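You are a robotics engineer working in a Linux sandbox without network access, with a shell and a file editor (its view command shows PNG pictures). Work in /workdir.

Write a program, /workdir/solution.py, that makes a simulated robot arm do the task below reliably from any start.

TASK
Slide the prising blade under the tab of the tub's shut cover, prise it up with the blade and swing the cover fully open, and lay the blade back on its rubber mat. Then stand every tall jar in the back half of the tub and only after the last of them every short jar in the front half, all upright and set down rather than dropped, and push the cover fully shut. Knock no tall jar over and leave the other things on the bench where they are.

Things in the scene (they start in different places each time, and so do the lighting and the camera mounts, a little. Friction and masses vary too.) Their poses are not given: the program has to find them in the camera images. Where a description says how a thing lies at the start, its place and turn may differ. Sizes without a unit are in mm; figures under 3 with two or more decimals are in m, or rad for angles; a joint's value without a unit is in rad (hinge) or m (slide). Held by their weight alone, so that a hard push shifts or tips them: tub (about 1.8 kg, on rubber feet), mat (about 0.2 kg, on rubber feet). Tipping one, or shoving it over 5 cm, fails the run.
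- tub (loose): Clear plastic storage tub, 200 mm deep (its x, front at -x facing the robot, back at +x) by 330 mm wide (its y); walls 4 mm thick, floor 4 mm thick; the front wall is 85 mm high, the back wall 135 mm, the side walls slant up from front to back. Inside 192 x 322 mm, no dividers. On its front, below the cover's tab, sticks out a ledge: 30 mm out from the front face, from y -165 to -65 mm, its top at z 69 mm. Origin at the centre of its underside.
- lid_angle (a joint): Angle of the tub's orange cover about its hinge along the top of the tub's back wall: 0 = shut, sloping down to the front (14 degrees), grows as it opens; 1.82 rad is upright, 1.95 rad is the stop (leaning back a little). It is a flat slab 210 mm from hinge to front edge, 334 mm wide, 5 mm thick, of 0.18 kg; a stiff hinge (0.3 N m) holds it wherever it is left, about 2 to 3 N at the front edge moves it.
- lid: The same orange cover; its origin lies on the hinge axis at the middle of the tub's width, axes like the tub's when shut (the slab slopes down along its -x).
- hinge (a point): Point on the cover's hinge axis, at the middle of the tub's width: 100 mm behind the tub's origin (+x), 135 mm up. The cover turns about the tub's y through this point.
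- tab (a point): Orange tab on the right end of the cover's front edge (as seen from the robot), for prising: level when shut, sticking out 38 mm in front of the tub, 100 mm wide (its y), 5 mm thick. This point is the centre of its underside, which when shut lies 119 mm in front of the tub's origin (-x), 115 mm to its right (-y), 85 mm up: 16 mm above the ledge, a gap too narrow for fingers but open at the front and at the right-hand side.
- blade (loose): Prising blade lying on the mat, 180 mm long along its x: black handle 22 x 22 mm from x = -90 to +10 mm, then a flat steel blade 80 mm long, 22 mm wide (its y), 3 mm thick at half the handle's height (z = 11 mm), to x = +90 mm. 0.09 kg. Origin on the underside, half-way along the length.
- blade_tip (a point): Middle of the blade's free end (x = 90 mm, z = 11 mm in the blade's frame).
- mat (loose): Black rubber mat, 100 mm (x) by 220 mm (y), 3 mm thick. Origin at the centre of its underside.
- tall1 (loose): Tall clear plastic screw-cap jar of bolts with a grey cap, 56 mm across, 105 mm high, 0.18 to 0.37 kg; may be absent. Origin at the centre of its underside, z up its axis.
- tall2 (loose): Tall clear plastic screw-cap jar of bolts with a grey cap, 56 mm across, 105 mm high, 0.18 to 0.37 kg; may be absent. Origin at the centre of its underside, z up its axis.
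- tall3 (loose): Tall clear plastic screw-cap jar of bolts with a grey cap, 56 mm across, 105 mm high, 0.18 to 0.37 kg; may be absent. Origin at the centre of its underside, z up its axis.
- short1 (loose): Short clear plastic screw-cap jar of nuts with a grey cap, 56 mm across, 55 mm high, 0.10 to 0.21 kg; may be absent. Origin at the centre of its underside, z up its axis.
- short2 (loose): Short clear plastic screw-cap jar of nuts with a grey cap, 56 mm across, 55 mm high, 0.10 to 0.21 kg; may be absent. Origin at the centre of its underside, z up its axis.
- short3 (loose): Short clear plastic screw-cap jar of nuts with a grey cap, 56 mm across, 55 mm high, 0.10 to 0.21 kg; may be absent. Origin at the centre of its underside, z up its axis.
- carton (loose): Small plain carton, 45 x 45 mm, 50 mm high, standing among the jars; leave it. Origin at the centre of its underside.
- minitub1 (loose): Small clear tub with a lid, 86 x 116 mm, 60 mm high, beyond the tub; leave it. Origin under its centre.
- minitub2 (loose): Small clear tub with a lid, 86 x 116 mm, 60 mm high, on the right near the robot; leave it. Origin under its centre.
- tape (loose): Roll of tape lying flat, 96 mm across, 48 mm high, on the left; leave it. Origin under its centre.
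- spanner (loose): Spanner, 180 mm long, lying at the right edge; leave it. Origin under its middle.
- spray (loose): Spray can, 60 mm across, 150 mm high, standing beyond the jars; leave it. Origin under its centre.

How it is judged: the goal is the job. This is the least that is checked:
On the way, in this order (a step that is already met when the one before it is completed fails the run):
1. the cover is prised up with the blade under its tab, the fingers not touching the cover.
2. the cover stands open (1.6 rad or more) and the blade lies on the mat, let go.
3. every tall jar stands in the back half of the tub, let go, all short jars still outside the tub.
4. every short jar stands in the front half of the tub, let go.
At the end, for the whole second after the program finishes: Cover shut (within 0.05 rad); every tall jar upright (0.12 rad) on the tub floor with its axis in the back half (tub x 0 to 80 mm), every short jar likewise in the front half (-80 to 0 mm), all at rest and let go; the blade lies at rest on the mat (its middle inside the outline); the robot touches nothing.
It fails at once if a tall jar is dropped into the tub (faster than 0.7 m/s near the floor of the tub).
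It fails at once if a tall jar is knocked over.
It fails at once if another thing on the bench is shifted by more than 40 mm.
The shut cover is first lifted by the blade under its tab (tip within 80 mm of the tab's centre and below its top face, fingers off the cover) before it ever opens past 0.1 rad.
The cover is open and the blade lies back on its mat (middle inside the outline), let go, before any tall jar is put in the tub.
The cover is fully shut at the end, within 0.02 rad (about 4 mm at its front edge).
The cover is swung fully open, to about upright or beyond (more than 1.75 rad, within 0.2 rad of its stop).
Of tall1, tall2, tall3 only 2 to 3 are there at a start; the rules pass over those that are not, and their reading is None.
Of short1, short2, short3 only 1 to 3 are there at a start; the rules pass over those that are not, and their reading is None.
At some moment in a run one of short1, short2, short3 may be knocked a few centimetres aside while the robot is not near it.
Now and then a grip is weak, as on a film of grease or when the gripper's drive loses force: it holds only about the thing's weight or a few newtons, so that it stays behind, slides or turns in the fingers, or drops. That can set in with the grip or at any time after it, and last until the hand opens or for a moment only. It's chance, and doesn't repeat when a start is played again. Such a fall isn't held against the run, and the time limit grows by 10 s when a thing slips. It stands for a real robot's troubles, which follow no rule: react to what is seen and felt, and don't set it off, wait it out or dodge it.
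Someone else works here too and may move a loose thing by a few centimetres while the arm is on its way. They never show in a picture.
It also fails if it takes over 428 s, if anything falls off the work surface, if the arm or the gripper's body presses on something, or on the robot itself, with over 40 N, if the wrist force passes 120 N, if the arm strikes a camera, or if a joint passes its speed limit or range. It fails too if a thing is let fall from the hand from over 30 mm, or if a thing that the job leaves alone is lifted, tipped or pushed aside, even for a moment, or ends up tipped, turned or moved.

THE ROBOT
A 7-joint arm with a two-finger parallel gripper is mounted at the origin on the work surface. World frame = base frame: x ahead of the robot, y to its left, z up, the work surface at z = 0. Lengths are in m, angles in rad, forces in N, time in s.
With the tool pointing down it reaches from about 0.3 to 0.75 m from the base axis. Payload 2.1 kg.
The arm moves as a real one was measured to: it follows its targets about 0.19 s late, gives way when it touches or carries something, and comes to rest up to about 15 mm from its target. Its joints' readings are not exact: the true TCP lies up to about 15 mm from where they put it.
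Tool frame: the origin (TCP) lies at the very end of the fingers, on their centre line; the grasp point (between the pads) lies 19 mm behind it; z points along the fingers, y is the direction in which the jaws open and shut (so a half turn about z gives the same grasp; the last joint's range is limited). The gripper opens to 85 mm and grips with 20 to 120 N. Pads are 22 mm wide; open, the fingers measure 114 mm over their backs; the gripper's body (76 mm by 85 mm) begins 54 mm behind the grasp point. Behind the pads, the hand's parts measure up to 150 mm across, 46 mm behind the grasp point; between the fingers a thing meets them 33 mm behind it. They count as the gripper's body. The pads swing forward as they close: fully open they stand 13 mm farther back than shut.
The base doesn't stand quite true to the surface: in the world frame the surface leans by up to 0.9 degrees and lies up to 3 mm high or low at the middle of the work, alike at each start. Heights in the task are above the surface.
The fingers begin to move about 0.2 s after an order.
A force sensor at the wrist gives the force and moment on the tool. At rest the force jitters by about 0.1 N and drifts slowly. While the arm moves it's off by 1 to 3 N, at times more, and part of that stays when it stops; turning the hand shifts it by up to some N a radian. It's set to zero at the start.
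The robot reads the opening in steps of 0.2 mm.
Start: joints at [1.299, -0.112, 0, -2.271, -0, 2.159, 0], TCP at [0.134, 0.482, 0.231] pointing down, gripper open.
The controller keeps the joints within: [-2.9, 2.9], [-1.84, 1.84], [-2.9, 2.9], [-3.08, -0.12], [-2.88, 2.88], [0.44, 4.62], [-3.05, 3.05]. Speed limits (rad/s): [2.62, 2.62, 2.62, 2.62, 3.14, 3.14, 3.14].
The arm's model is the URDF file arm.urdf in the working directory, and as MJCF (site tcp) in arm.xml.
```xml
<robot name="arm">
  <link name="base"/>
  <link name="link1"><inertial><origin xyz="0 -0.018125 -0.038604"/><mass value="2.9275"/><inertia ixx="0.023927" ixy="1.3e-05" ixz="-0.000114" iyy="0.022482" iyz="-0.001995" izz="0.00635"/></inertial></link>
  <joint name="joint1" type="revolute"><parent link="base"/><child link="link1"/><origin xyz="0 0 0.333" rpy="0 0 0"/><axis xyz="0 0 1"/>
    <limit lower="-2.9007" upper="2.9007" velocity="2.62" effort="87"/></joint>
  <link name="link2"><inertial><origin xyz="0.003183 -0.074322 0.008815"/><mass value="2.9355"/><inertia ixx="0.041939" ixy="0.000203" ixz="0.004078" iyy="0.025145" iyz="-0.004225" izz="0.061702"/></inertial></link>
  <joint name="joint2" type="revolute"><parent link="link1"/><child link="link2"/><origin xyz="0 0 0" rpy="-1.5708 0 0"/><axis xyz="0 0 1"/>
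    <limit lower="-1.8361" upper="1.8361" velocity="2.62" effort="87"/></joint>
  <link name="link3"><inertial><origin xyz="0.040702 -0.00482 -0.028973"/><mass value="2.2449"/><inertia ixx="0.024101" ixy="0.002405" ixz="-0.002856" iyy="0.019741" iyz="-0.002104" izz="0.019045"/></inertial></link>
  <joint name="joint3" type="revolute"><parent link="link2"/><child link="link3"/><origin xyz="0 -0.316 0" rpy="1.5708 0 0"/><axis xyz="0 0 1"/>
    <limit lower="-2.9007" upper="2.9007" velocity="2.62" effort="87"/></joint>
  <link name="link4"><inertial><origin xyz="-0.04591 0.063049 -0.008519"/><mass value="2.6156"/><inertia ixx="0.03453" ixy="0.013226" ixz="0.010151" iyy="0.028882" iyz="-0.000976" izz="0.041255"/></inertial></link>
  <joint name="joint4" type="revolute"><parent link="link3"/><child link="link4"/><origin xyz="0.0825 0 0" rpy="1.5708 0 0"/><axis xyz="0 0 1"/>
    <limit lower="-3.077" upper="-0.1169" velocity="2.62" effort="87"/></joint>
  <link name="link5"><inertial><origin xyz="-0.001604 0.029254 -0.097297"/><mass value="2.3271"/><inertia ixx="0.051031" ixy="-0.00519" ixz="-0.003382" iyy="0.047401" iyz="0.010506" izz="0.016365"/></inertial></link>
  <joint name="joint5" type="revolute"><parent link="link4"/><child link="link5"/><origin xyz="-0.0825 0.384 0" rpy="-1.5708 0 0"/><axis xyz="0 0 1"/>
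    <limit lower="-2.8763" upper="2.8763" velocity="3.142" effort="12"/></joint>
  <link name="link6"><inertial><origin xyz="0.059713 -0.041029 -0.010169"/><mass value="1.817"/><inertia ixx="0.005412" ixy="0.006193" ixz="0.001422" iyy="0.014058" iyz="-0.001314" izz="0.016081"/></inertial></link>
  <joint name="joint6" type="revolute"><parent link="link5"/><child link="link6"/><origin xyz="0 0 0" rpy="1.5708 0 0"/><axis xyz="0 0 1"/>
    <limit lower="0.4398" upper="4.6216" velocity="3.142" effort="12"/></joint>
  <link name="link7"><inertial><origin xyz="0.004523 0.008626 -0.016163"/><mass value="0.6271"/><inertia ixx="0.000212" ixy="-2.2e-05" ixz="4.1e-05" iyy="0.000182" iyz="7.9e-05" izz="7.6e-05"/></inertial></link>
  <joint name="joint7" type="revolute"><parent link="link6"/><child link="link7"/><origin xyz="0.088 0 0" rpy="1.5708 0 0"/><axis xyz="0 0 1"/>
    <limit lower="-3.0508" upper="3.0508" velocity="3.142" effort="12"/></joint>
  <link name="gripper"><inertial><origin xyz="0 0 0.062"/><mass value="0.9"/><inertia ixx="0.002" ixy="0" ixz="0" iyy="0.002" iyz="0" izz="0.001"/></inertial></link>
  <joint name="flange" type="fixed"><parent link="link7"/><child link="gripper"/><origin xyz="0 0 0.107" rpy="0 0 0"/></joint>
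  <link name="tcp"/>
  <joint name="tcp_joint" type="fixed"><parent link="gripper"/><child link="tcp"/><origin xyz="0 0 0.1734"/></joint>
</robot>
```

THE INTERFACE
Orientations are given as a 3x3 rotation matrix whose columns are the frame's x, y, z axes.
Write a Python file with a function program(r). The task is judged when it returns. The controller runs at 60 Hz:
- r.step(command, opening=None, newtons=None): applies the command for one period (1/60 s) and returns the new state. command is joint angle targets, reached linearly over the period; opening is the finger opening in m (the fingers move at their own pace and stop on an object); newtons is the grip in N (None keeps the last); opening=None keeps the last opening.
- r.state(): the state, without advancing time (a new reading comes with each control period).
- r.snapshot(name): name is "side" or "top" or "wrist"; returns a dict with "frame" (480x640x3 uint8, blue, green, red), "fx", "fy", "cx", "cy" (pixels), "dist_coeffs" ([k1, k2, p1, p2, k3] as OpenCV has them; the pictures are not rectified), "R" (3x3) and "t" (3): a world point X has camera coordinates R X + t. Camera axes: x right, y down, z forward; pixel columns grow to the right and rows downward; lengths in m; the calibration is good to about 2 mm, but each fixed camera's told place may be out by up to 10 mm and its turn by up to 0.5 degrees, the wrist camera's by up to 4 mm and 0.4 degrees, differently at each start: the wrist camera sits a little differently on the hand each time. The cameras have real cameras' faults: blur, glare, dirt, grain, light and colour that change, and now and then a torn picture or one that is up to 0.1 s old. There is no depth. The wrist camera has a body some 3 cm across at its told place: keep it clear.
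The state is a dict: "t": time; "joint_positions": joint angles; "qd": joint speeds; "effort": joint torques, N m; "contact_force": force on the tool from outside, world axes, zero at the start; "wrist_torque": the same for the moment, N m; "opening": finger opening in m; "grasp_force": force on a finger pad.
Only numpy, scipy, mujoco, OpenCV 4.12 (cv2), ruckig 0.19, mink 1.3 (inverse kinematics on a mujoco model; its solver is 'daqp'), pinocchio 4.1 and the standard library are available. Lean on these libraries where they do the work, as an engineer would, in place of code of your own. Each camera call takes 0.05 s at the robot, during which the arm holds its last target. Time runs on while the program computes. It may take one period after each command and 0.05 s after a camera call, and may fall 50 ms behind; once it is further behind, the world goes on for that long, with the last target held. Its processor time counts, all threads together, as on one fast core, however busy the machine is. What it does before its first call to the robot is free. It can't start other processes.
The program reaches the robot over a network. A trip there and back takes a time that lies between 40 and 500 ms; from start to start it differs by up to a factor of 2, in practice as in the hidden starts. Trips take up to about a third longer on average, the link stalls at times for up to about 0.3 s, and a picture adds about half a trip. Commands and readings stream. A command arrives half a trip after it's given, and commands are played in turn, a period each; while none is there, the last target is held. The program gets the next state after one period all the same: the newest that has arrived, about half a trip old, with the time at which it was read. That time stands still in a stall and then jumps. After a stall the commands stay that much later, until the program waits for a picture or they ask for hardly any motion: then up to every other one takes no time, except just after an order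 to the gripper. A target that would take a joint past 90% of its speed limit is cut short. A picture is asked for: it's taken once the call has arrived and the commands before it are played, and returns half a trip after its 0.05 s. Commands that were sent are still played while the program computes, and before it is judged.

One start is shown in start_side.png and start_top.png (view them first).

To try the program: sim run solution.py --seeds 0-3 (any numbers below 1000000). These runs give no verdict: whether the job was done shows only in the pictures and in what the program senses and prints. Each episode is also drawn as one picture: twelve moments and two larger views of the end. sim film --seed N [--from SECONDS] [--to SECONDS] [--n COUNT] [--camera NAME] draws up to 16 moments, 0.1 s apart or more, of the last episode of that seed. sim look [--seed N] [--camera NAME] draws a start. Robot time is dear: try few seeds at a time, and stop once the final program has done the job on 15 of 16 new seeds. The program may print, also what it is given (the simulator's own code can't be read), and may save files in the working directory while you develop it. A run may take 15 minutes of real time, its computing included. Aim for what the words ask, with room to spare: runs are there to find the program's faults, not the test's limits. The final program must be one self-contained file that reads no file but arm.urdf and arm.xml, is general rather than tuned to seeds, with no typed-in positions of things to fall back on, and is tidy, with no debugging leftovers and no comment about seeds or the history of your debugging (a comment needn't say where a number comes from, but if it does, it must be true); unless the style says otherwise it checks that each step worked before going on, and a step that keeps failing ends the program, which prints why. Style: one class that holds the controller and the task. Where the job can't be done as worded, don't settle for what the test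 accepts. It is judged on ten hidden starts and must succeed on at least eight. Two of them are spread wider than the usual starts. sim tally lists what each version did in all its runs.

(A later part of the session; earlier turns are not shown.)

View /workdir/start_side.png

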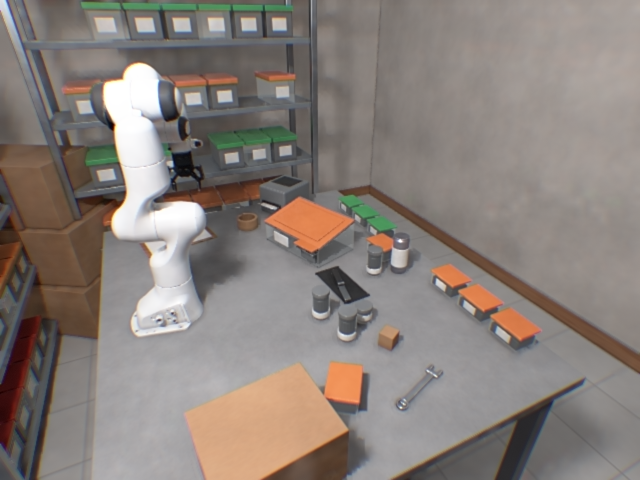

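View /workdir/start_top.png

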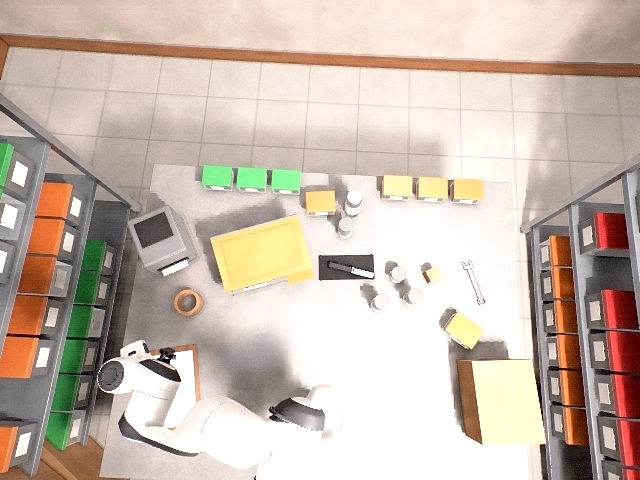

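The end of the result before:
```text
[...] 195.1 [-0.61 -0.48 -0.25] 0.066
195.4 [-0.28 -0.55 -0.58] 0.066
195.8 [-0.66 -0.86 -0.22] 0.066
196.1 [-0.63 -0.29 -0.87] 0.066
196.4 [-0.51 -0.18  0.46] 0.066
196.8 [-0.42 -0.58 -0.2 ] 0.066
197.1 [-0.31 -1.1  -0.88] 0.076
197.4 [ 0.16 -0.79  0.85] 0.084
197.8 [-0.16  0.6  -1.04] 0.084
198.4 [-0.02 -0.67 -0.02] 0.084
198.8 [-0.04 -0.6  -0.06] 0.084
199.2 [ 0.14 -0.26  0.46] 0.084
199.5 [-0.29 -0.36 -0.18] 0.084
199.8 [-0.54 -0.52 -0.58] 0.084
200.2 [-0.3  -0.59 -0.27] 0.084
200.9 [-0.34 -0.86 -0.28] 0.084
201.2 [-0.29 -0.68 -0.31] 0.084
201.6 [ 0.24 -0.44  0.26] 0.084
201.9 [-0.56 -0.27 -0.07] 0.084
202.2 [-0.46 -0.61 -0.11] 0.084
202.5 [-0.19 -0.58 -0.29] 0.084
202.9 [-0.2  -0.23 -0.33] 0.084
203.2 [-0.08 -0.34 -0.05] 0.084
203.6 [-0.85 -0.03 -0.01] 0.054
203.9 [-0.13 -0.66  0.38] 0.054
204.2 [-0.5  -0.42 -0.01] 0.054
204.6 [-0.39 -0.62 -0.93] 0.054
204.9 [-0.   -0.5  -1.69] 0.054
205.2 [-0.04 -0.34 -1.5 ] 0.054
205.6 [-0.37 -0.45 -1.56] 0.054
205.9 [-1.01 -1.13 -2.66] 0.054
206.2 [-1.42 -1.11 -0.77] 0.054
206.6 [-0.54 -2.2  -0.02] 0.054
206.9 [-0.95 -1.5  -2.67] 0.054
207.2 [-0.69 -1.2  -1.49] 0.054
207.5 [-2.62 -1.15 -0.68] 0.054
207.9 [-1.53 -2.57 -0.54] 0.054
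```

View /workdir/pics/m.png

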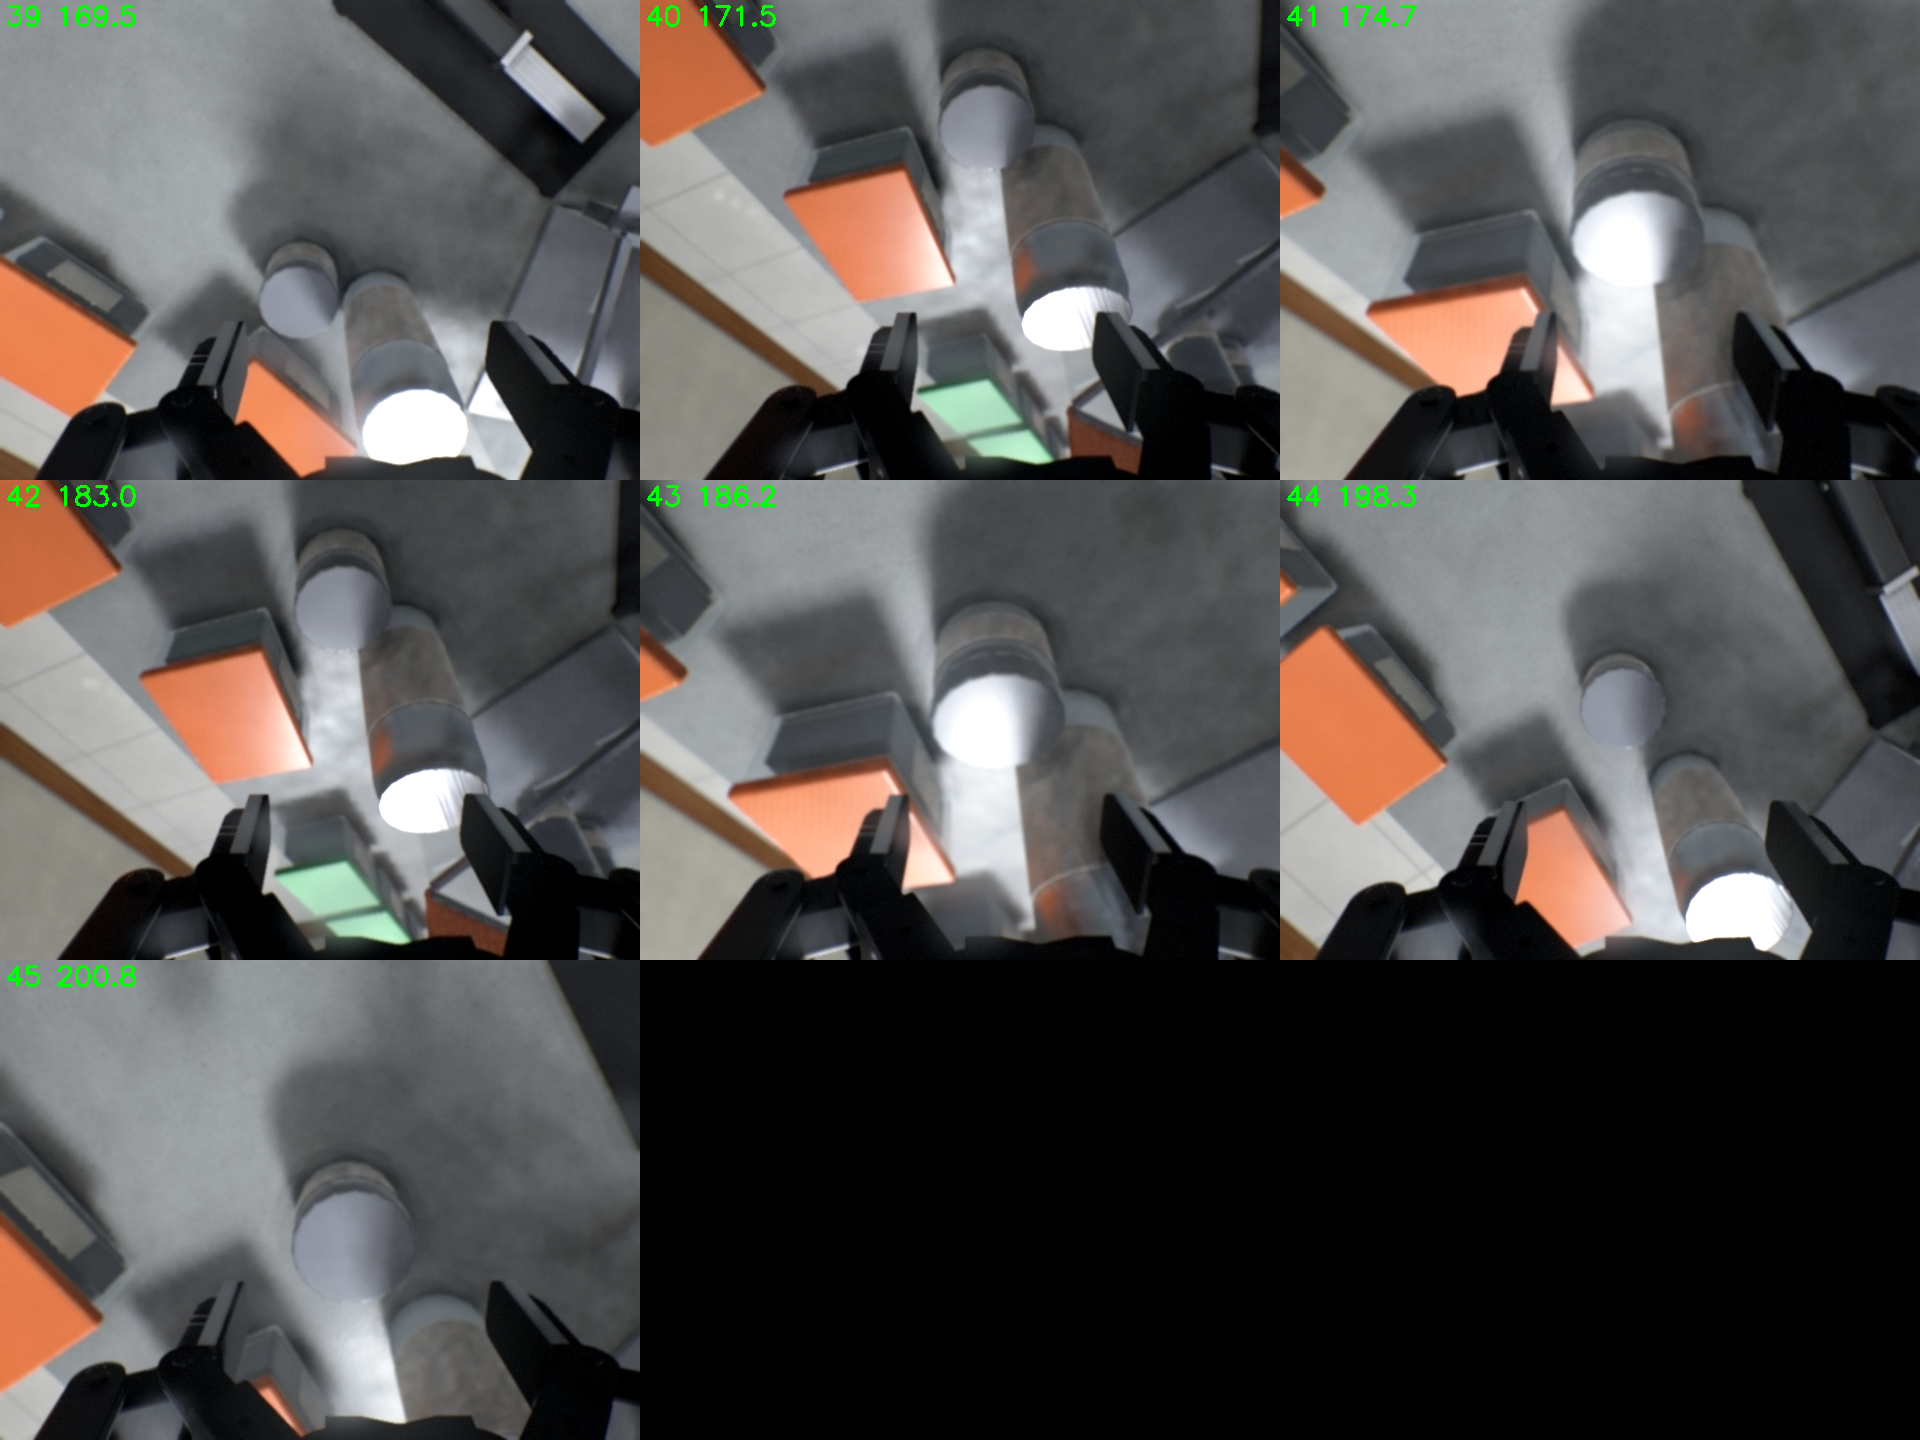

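```bash
cd /workdir && cat > dev/t15.py <<'E'
from off import *
import glob
for k in (13,14,15,16,17,18,19,21,22,23,24,27,28,29,30,34,35,36):
    try: T,V,P=replay(k); print(k,T.tub.round(2),round(np.hypot(*T.tub[:2]),2),T.mat.round(2))
    except Exception as e: pass
T.caps=[];T.clutter=np.zeros((0,3))
def ok(p):
    seed=np.array([bearing(p),.2,0,-2,0,2.2,np.clip(bearing(p)-p[3],-2.8,2.8)]); return T.solve(p,seed,40) is not None
for x in (.38,.42,.5,.58,.62,.66,.7):
  for y in (.08,.22,.36):
    for yaw in (0,.4,.8):
        T.tub=np.array([x,y,0,yaw]); T.tip=(FLAT_BLADE.tip-BLADE_GRIP)*(-1,1,-1); bad=[]
        sl=T.best_slant(PRISE_POINT)
        ps=dict(insp=T.over_tub((-.02,0,.44),.25),insp2=T.over_tub((-.05,0,.42),.08),rise=at_height(T.over_tub((-.01,0,.31),.27),.42),view=T.over_tub(*TUB_VIEWS[0]),
          way=T.over_tub((-.04,-.26,.255),.15),way2=T.over_tub((-.04,-.1,.255),.2),bview=T.blade_pose((-.205,0,.26),1.5),run=T.blade_pose(PRISE_POINT-RUN_UP,sl),run2=T.blade_pose(PRISE_POINT-RUN_UP+.07*UP,sl),top=T.blade_pose(T.arc_point(1.98),sl),
          press=at_height(T.over_tub((-.076,0,.1)),.42))
        for h in (TALL,SHORT):
            for s in SLOTS[h]:
                r=T.over_tub(T.grasp_point(np.r_[s,h+.004],h,0,GRIP_TILT[h]),GRIP_TILT[h]); ps[f'slot{h}{s[1]}']=r; ps[f'up{h}{s[1]}']=raised(r,.16)
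        bad=[n for n,p in ps.items() if not ok(p)]
        if not any(ok(at_height(T.over_tub(HINGE+rot_y(1.95-SLOPE)@(-.18,0,.042),t),.39)) for t in (.2,.3,.4,.5,.6)): bad.append('behind')
        if bad: print(x,y,yaw,round(np.hypot(x,y),2),bad)
E
python dev/t15.py
```

```text
13 [0.6  0.09 0.   0.48] 0.61 [ 0.55 -0.22  0.    0.09]
14 [0.54 0.22 0.   0.41] 0.59 [ 0.54 -0.1   0.    0.14]
15 [0.6  0.17 0.   0.42] 0.62 [ 0.52 -0.14  0.    0.  ]
16 [0.6  0.15 0.   0.3 ] 0.62 [ 0.45 -0.09  0.   -0.09]
17 [0.5  0.28 0.   0.43] 0.57 [ 0.49 -0.13  0.    0.1 ]
18 [0.53 0.28 0.   0.4 ] 0.6 [ 0.52 -0.05  0.    0.01]
19 [0.54 0.27 0.   0.3 ] 0.61 [ 0.42 -0.14  0.   -0.02]
21 [0.47 0.31 0.   0.3 ] 0.57 [ 0.55 -0.09  0.   -0.07]
22 [0.51 0.24 0.   0.3 ] 0.56 [ 0.46 -0.1   0.   -0.13]
23 [0.53 0.28 0.   0.32] 0.6 [ 0.53 -0.09  0.    0.1 ]
24 [0.47 0.29 0.   0.39] 0.56 [ 0.56 -0.09  0.   -0.07]
27 [0.48 0.27 0.   0.4 ] 0.55 [ 0.52 -0.14  0.   -0.02]
28 [0.56 0.21 0.   0.25] 0.6 [ 0.5  -0.15  0.    0.06]
29 [0.48 0.31 0.   0.38] 0.57 [ 0.47 -0.09  0.    0.13]
30 [0.55 0.24 0.   0.4 ] 0.6 [ 0.48 -0.07  0.    0.01]
34 [0.49 0.23 0.   0.32] 0.55 [ 0.48 -0.12  0.    0.1 ]
35 [0.51 0.17 0.   0.4 ] 0.54 [ 0.44 -0.14  0.   -0.06]
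36 [0.46 0.33 0.   0.37] 0.56 [ 0.47 -0.02  0.    0.08]
0.38 0.08 0 0.39 ['bview', 'run', 'run2']
0.38 0.08 0.8 0.39 ['slot0.0550.086']
0.38 0.22 0 0.44 ['run', 'run2']
0.38 0.36 0 0.52 ['run', 'run2']
0.42 0.08 0 0.43 ['run', 'run2']
0.42 0.22 0 0.47 ['run', 'run2']
0.42 0.36 0 0.55 ['run', 'run2']
0.58 0.36 0.8 0.68 ['top']
0.62 0.22 0.8 0.66 ['top']
0.62 0.36 0.8 0.72 ['top']
0.66 0.08 0.8 0.66 ['way', 'top']
0.66 0.22 0.8 0.7 ['way', 'top']
0.66 0.36 0 0.75 ['up0.1050.086', 'behind']
0.66 0.36 0.4 0.75 ['top', 'behind']
0.66 0.36 0.8 0.75 ['way', 'top', 'up0.105-0.086', 'behind']
0.7 0.08 0.4 0.7 ['top']
0.7 0.08 0.8 0.7 ['way', 'top']
0.7 0.22 0.4 0.73 ['top']
0.7 0.22 0.8 0.73 ['way', 'top']
0.7 0.36 0 0.79 ['insp2', 'top', 'press', 'up0.1050.0', 'slot0.1050.086', 'up0.1050.086', 'behind']
0.7 0.36 0.4 0.79 ['insp2', 'top', 'press', 'up0.1050.0', 'up0.1050.086', 'up0.105-0.086', 'behind']
0.7 0.36 0.8 0.79 ['insp2', 'way', 'top', 'press', 'up0.1050.0', 'slot0.105-0.086', 'up0.105-0.086', 'behind']
```

```bash
cd /workdir && awk 'length>120' solution.py; md5sum solution.py; sim run solution.py --seeds 400,114,500,501; sim tally | tail -1
```

```text
f417ab2a0425862c1785539262425a59  solution.py
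seed 400: ran (239.49 s, 10.14 s of it while the program computed)
  peaks (forces smoothed over 0.04 s; joint_speed as a share of its limit): {'wrist_N': 21.3, 'joint_speed': 0.45}; upsets: ['short1 knocked at 31.0 s']
  printed:
      24.0 s  found 3 tall and 1 short jars
      86.1 s  the cover stands at 1.92 rad
      87.6 s  the cover is open and the blade lies on its mat
     112.2 s  a tall jar stands at x 0.052, y -0.004 in the tub
     139.1 s  a tall jar stands at x 0.051, y 0.082 in the tub
     166.3 s  a tall jar stands at x 0.052, y -0.090 in the tub
     166.3 s  3 tall jars are stowed
     181.2 s  the grip on the jar is no good
     207.7 s  a short jar stands at x -0.045, y -0.004 in the tub
     220.3 s  1 short jars are stowed
     224.1 s  the cover stands at 1.93 rad
     238.0 s  the cover stands at 0.00 rad
     238.0 s  done
seed 114: ran (230.47 s, 10.12 s of it while the program computed)
  peaks (forces smoothed over 0.04 s; joint_speed as a share of its limit): {'wrist_N': 18.52, 'joint_speed': 0.45}; upsets: ['short3 knocked at 55.1 s']
  printed:
      23.0 s  found 2 tall and 1 short jars
      81.2 s  the cover stands at 1.95 rad
      82.6 s  the cover is open and the blade lies on its mat
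      91.9 s  the grip on the jar is no good
     116.7 s  a tall jar stands at x 0.052, y -0.002 in the tub
     142.7 s  a tall jar stands at x 0.054, y 0.084 in the tub
     151.1 s  2 tall jars are stowed
     169.9 s  a hemmed-in jar was drawn out
     178.5 s  the grip on the jar is no good
     203.2 s  a short jar stands at x -0.043, y -0.003 in the tub
     211.6 s  1 short jars are stowed
     215.4 s  the cover stands at 1.94 rad
     228.9 s  the cover stands at 0.00 rad
     228.9 s  done
seed 500: ran (286.93 s, 13.24 s of it while the program computed)
  peaks (forces smoothed over 0.04 s; joint_speed as a share of its limit): {'wrist_N': 16.63, 'joint_speed': 0.45}; upsets: ['tub was moved 22 mm at 108.9 s']
  printed:
      21.9 s  found 3 tall and 3 short jars
      38.0 s  the blade has slipped
      92.2 s  the cover stands at 1.97 rad
      93.7 s  the cover is open and the blade lies on its mat
     116.5 s  the tub has been moved
     116.5 s  the jar stands off its place
     124.5 s  the grip on the jar is no good
     145.9 s  a tall jar stands at x 0.048, y -0.002 in the tub
     171.3 s  a tall jar stands at x 0.052, y 0.083 in the tub
     195.7 s  a tall jar stands at x 0.054, y -0.089 in the tub
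     195.7 s  3 tall jars are stowed
     221.6 s  a short jar stands at x -0.042, y -0.002 in the tub
     244.8 s  a short jar stands at x -0.041, y 0.082 in the tub
     270.6 s  a short jar stands at x -0.042, y -0.089 in the tub
     270.6 s  3 short jars are stowed
     272.3 s  the cover stands at 1.94 rad
     285.4 s  the cover stands at 0.00 rad
     285.4 s  done
seed 501: ran (210.86 s, 10.05 s of it while the program computed)
  peaks (forces smoothed over 0.04 s; joint_speed as a share of its limit): {'wrist_N': 19.68, 'joint_speed': 0.45}; upsets: ['short3 knocked at 13.1 s']
  printed:
      21.9 s  found 2 tall and 1 short jars
      77.9 s  the cover stands at 1.95 rad
      79.4 s  the cover is open and the blade lies on its mat
     102.1 s  a tall jar stands at x 0.050, y -0.002 in the tub
     126.7 s  a tall jar stands at x 0.049, y 0.086 in the tub
     134.9 s  2 tall jars are stowed
     158.5 s  a short jar stands at x -0.046, y -0.001 in the tub
     183.7 s  a short jar stands at x -0.048, y 0.084 in the tub
     191.9 s  2 short jars are stowed
     195.9 s  the cover stands at 1.95 rad
     209.4 s  the cover stands at 0.00 rad
     209.4 s  done
seed 114 drawn, picture: /workdir/pics/film_81_114.png
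seed 400 drawn, picture: /workdir/pics/film_81_400.png
seed 500 drawn, picture: /workdir/pics/film_81_500.png
seed 501 drawn, picture: /workdir/pics/film_81_501.png
4 run
version 21, solution.py as it stands: 4 runs, on seeds 114,400,500-501; peak wrist force 21 N, highest fall 0 mm, largest shift of a thing to be left alone 0 mm
```

```bash
cd /workdir && for s in 502-505 506-508; do sim run solution.py --seeds $s | tee -a dev/final.log | grep -v -e 'stands at x' -e drawn -e 'is open' -e printed; sim tally | tail -1; done
```

```text
seed 502: ran (253.07 s, 10.72 s of it while the program computed)
  peaks (forces smoothed over 0.04 s; joint_speed as a share of its limit): {'wrist_N': 20.41, 'joint_speed': 0.45}; upsets: ['short1 knocked at 53.8 s', 'tub was moved 20 mm at 98.0 s']
      23.0 s  found 3 tall and 3 short jars
      82.9 s  the cover stands at 1.96 rad
      98.8 s  the tub has been moved
     158.4 s  3 tall jars are stowed
     236.7 s  3 short jars are stowed
     238.5 s  the cover stands at 1.95 rad
     251.6 s  the cover stands at 0.00 rad
     251.6 s  done
seed 503: ran (209.69 s, 9.06 s of it while the program computed)
  peaks (forces smoothed over 0.04 s; joint_speed as a share of its limit): {'wrist_N': 21.57, 'joint_speed': 0.45}; upsets: ['short3 knocked at 8.3 s']
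      23.8 s  found 2 tall and 1 short jars
      83.2 s  the cover stands at 1.96 rad
     120.8 s  the grip on the jar is no good
     156.8 s  2 tall jars are stowed
     190.9 s  1 short jars are stowed
     194.9 s  the cover stands at 1.96 rad
     208.2 s  the cover stands at 0.00 rad
     208.2 s  done
seed 504: ran (241.72 s, 10.43 s of it while the program computed)
  peaks (forces smoothed over 0.04 s; joint_speed as a share of its limit): {'wrist_N': 21.57, 'joint_speed': 0.45}; upsets: ['short2 knocked at 51.5 s']
      23.9 s  found 3 tall and 2 short jars
      84.7 s  the cover stands at 1.96 rad
     161.8 s  3 tall jars are stowed
     223.0 s  2 short jars are stowed
     226.8 s  the cover stands at 1.96 rad
     240.2 s  the cover stands at 0.01 rad
     240.2 s  done
seed 505: ran (256.52 s, 10.43 s of it while the program computed)
  peaks (forces smoothed over 0.04 s; joint_speed as a share of its limit): {'wrist_N': 18.01, 'joint_speed': 0.45}; upsets: ['short3 knocked at 26.0 s']
      21.9 s  found 2 tall and 3 short jars
      78.3 s  the cover stands at 1.93 rad
     136.1 s  2 tall jars are stowed
     144.7 s  the grip on the jar is no good
     155.4 s  the grip on the jar is no good
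     166.2 s  the grip on the jar is no good
     240.7 s  3 short jars are stowed
     242.4 s  the cover stands at 1.93 rad
     255.0 s  the cover stands at 0.00 rad
     255.0 s  done
4 run
version 21, solution.py as it stands: 8 runs, on seeds 114,400,500-505; peak wrist force 22 N, highest fall 0 mm, largest shift of a thing to be left alone 8 mm
seed 506: ran (75.03 s, 8.78 s of it while the program computed)
  peaks (forces smoothed over 0.04 s; joint_speed as a share of its limit): {'wrist_N': 16.53, 'joint_speed': 0.45}; upsets: ['short3 knocked at 39.3 s', 'tub was moved 34 mm at 45.8 s']
      22.5 s  found 3 tall and 2 short jars
      43.2 s  the tub has been moved
      50.4 s  the blade did not go under the tab
      73.6 s  stopped: the cover cannot be made out
seed 507: ran (219.65 s, 12.12 s of it while the program computed)
  peaks (forces smoothed over 0.04 s; joint_speed as a share of its limit): {'wrist_N': 19.58, 'joint_speed': 0.45}; upsets: ['short3 knocked at 40.5 s']
      22.3 s  found 3 tall and 1 short jars
      37.7 s  the blade has slipped
      93.4 s  the cover stands at 1.92 rad
     168.4 s  3 tall jars are stowed
     201.4 s  1 short jars are stowed
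     205.1 s  the cover stands at 1.93 rad
     218.2 s  the cover stands at 0.00 rad
     218.2 s  done
seed 508: ran (229.25 s, 10.21 s of it while the program computed)
  peaks (forces smoothed over 0.04 s; joint_speed as a share of its limit): {'wrist_N': 17.7, 'joint_speed': 0.45}; upsets: ['tub was moved 34 mm at 93.5 s']
      21.9 s  found 2 tall and 1 short jars
      78.3 s  the cover stands at 1.94 rad
     101.2 s  the tub has been moved
     101.2 s  the jar stands off its place
     167.2 s  2 tall jars are stowed
     179.2 s  the grip on the jar is no good
     211.5 s  1 short jars are stowed
     214.9 s  the cover stands at 1.94 rad
     227.8 s  the cover stands at 0.00 rad
     227.8 s  done
3 run
version 21, solution.py as it stands: 11 runs, on seeds 114,400,500-508; peak wrist force 22 N, highest fall 0 mm, largest shift of a thing to be left alone 8 mm
```

```bash
cd /workdir && sim film --seed 506 --from 40 --to 74 --n 16 --camera wrist; cat > dev/ver2.py <<'E'
import subprocess,cv2,numpy as np
def film(s,a,b,cam):
    o=subprocess.run(f'sim film --seed {s} --from {a} --to {b} --n 2 --camera {cam}',shell=True,capture_output=True,text=True).stdout
    im=cv2.imread(o.split('picture: ')[1].strip()); return im[:,:600],im[:,600:]
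D=[]
for s,k,e in ((502,53.8,252),(503,8.3,209),(504,51.5,241),(505,26,256)):
  for a,b in ((k-.5,k+1.5),(k+1.5,e)):
    x,y=film(s,a,b,'top'); ga,gb=[cv2.cvtColor(i,cv2.COLOR_BGR2GRAY) for i in (x,y)]
    d=cv2.resize(np.dstack([gb,gb,ga])[130:310,280:480],None,fx=3,fy=3,interpolation=cv2.INTER_CUBIC); cv2.putText(d,f'{s} {a}-{b}',(5,30),0,1,(0,255,0),2); D.append(d)
cv2.imwrite('pics/d.png',np.vstack([np.hstack(D[::2]),np.hstack(D[1::2])]))
E
cp $(ls -t pics/part_*_506.png | head -1) pics/w.png; python dev/ver2.py; (cat solution.py dev/rec.py; echo "TubTask.stow=lambda s,h:None; TubTask.shut_cover=lambda s:None") > dev/run.py; sim run dev/run.py --seeds 506
```

View /workdir/pics/w.png

View /workdir/pics/d.png

```text
picture: /workdir/pics/part_45_506.png
seed 506: ran (83.76 s, 8.66 s of it while the program computed)
  peaks (forces smoothed over 0.04 s; joint_speed as a share of its limit): {'wrist_N': 7.82, 'joint_speed': 0.45}; upsets: ['short3 knocked at 39.4 s']
  printed:
      22.5 s  found 3 tall and 2 short jars
      80.8 s  the cover stands at 1.96 rad
      82.2 s  the cover is open and the blade lies on its mat
      82.2 s  done
    saved 41
seed 506 drawn, picture: /workdir/pics/film_89_506.png
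1 run
```

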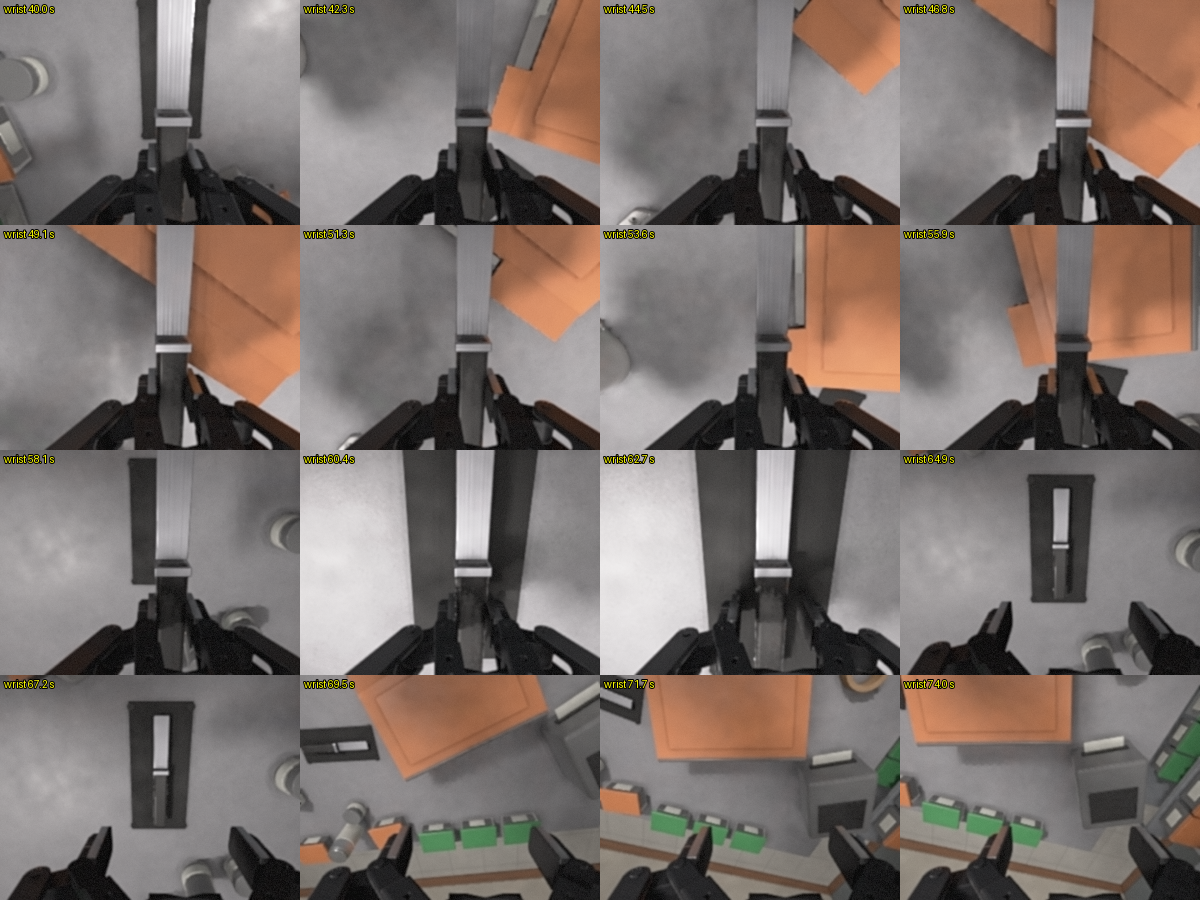

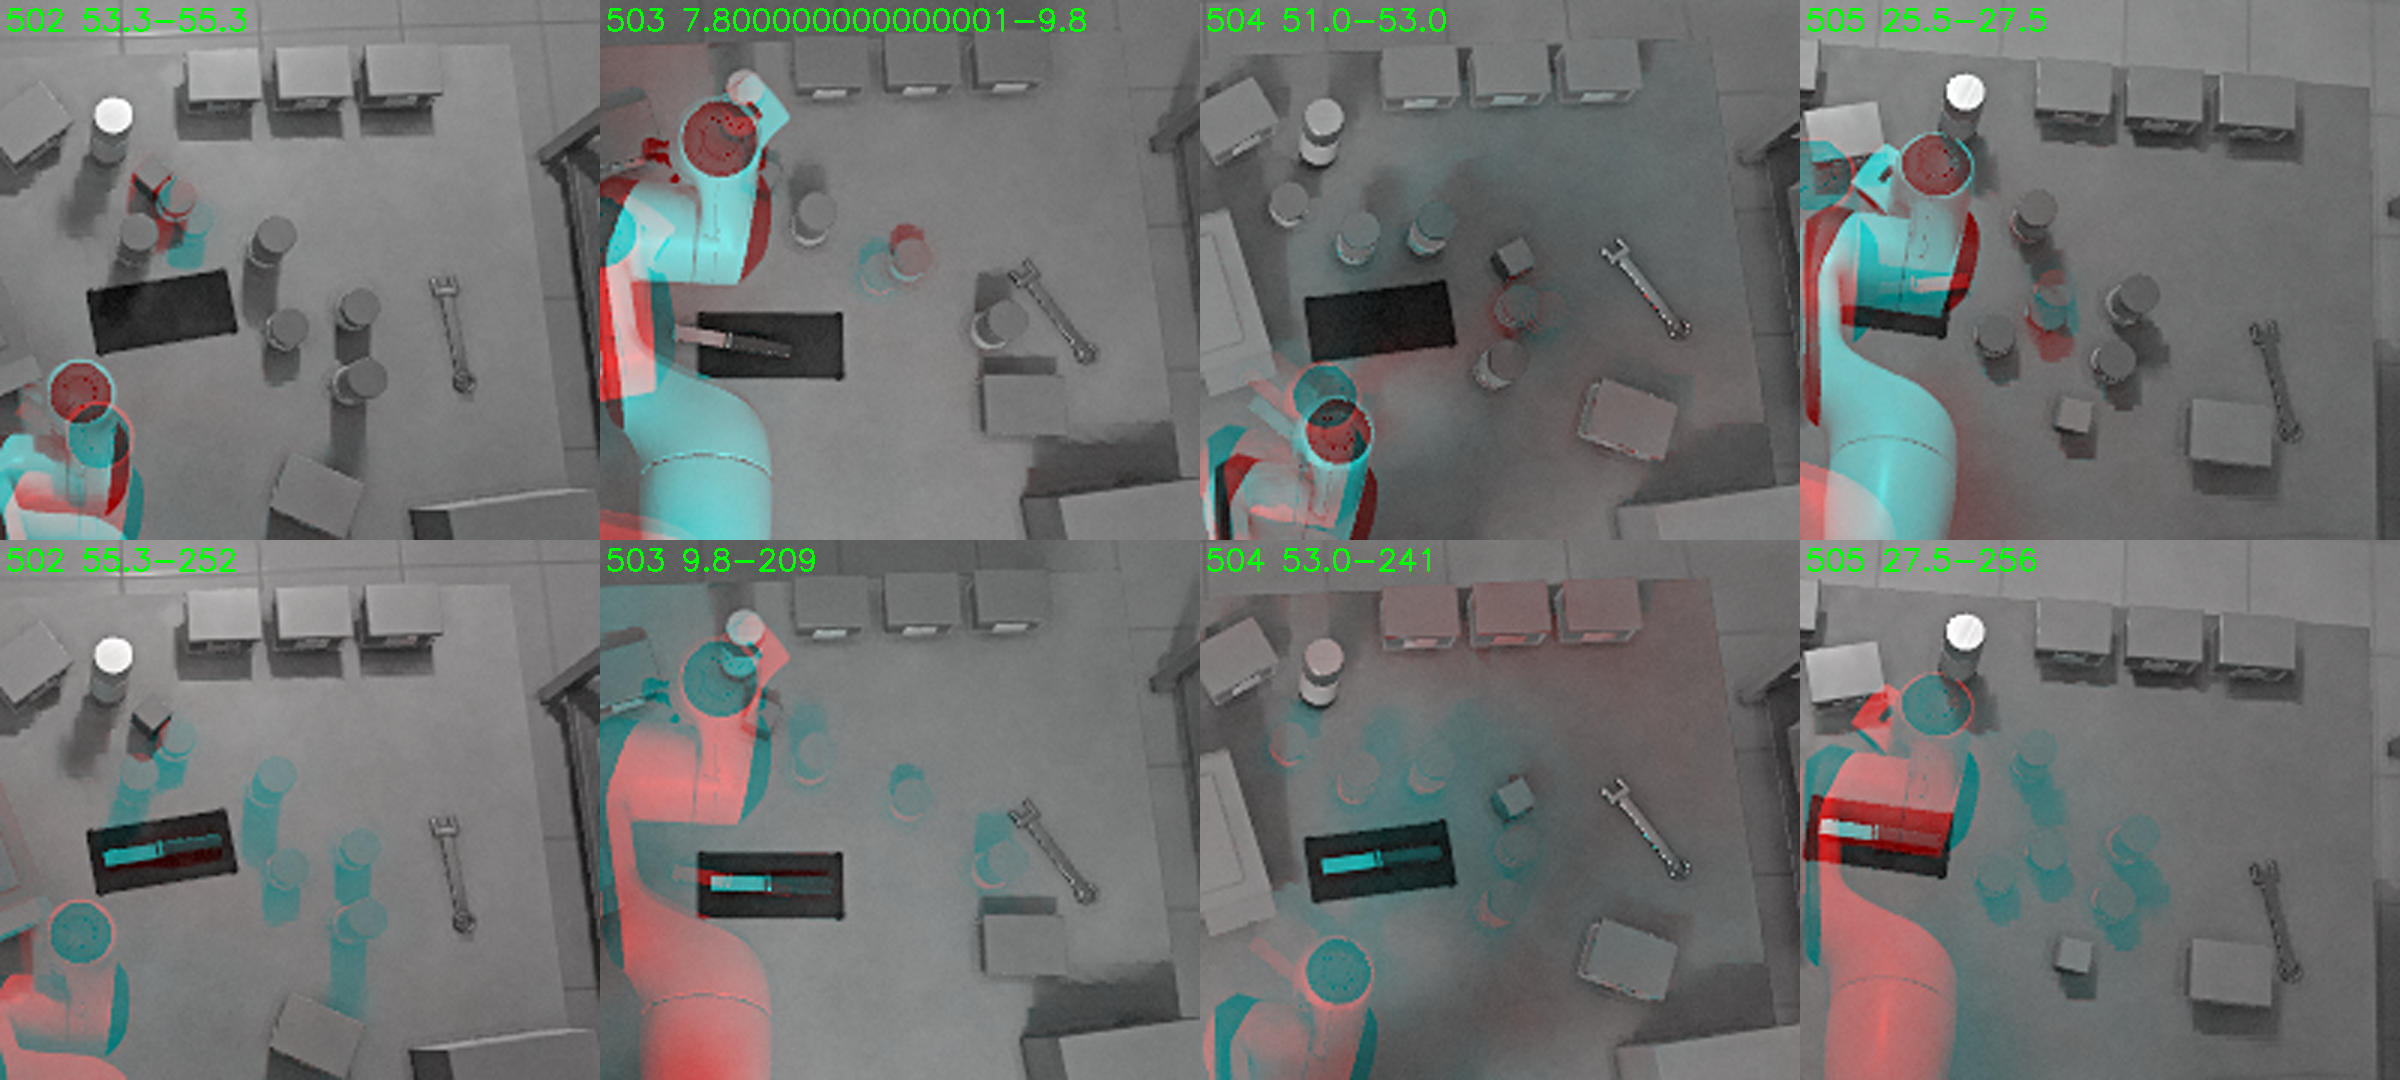

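```bash
cd /workdir && cat > dev/t16.py <<'E'
from off import *
import solution
T,V,P=replay(41); print(T.tub)
for i in range(12,18): print(i,P[i]['state']['t'],P[i]['state']['opening'])
i=15
v=make_view(P[i],P[i]['state']['opening'],BLADE_SHADE); v.q=V[i].q; T.aim(v)
print(find_cover(v,T.tub,0,True))
K=v.K; v.frame=cv2.undistort(P[i]['frame'],K,np.asarray(P[i]['dist_coeffs'],float))
cv2.imwrite('pics/m.png',np.hstack([draw(v,[cover_outline(T.tub,0,v)]),cv2.resize(cv2.cvtColor((v.orange*v.valid*200+55*v.valid).astype(np.uint8),cv2.COLOR_GRAY2BGR),None,fx=2,fy=2)]))
for dx,dy in ((0,0),(.03,0),(-.03,0),(0,.03),(0,-.03),(.05,0),(-.05,0)):
    r=find_cover(v,T.tub+[dx,dy,0,0],0,True); print(dx,dy,None if r is None else r[0]-T.tub)
E
python dev/t16.py
```

View /workdir/pics/m.png

```text
[0.4723 0.3141 0.     0.3241]
12 28.9 0.08507
13 33.0417 0.053938
14 38.375 0.01991
15 43.2417 0.01991
16 44.675 0.01991
17 57.5167 0.01991
None
0 0 None
0.03 0 None
-0.03 0 None
0 0.03 [ 0.013   0.0795  0.     -0.0158]
0 -0.03 None
0.05 0 None
-0.05 0 [0.0102 0.0808 0.     0.0052]
```

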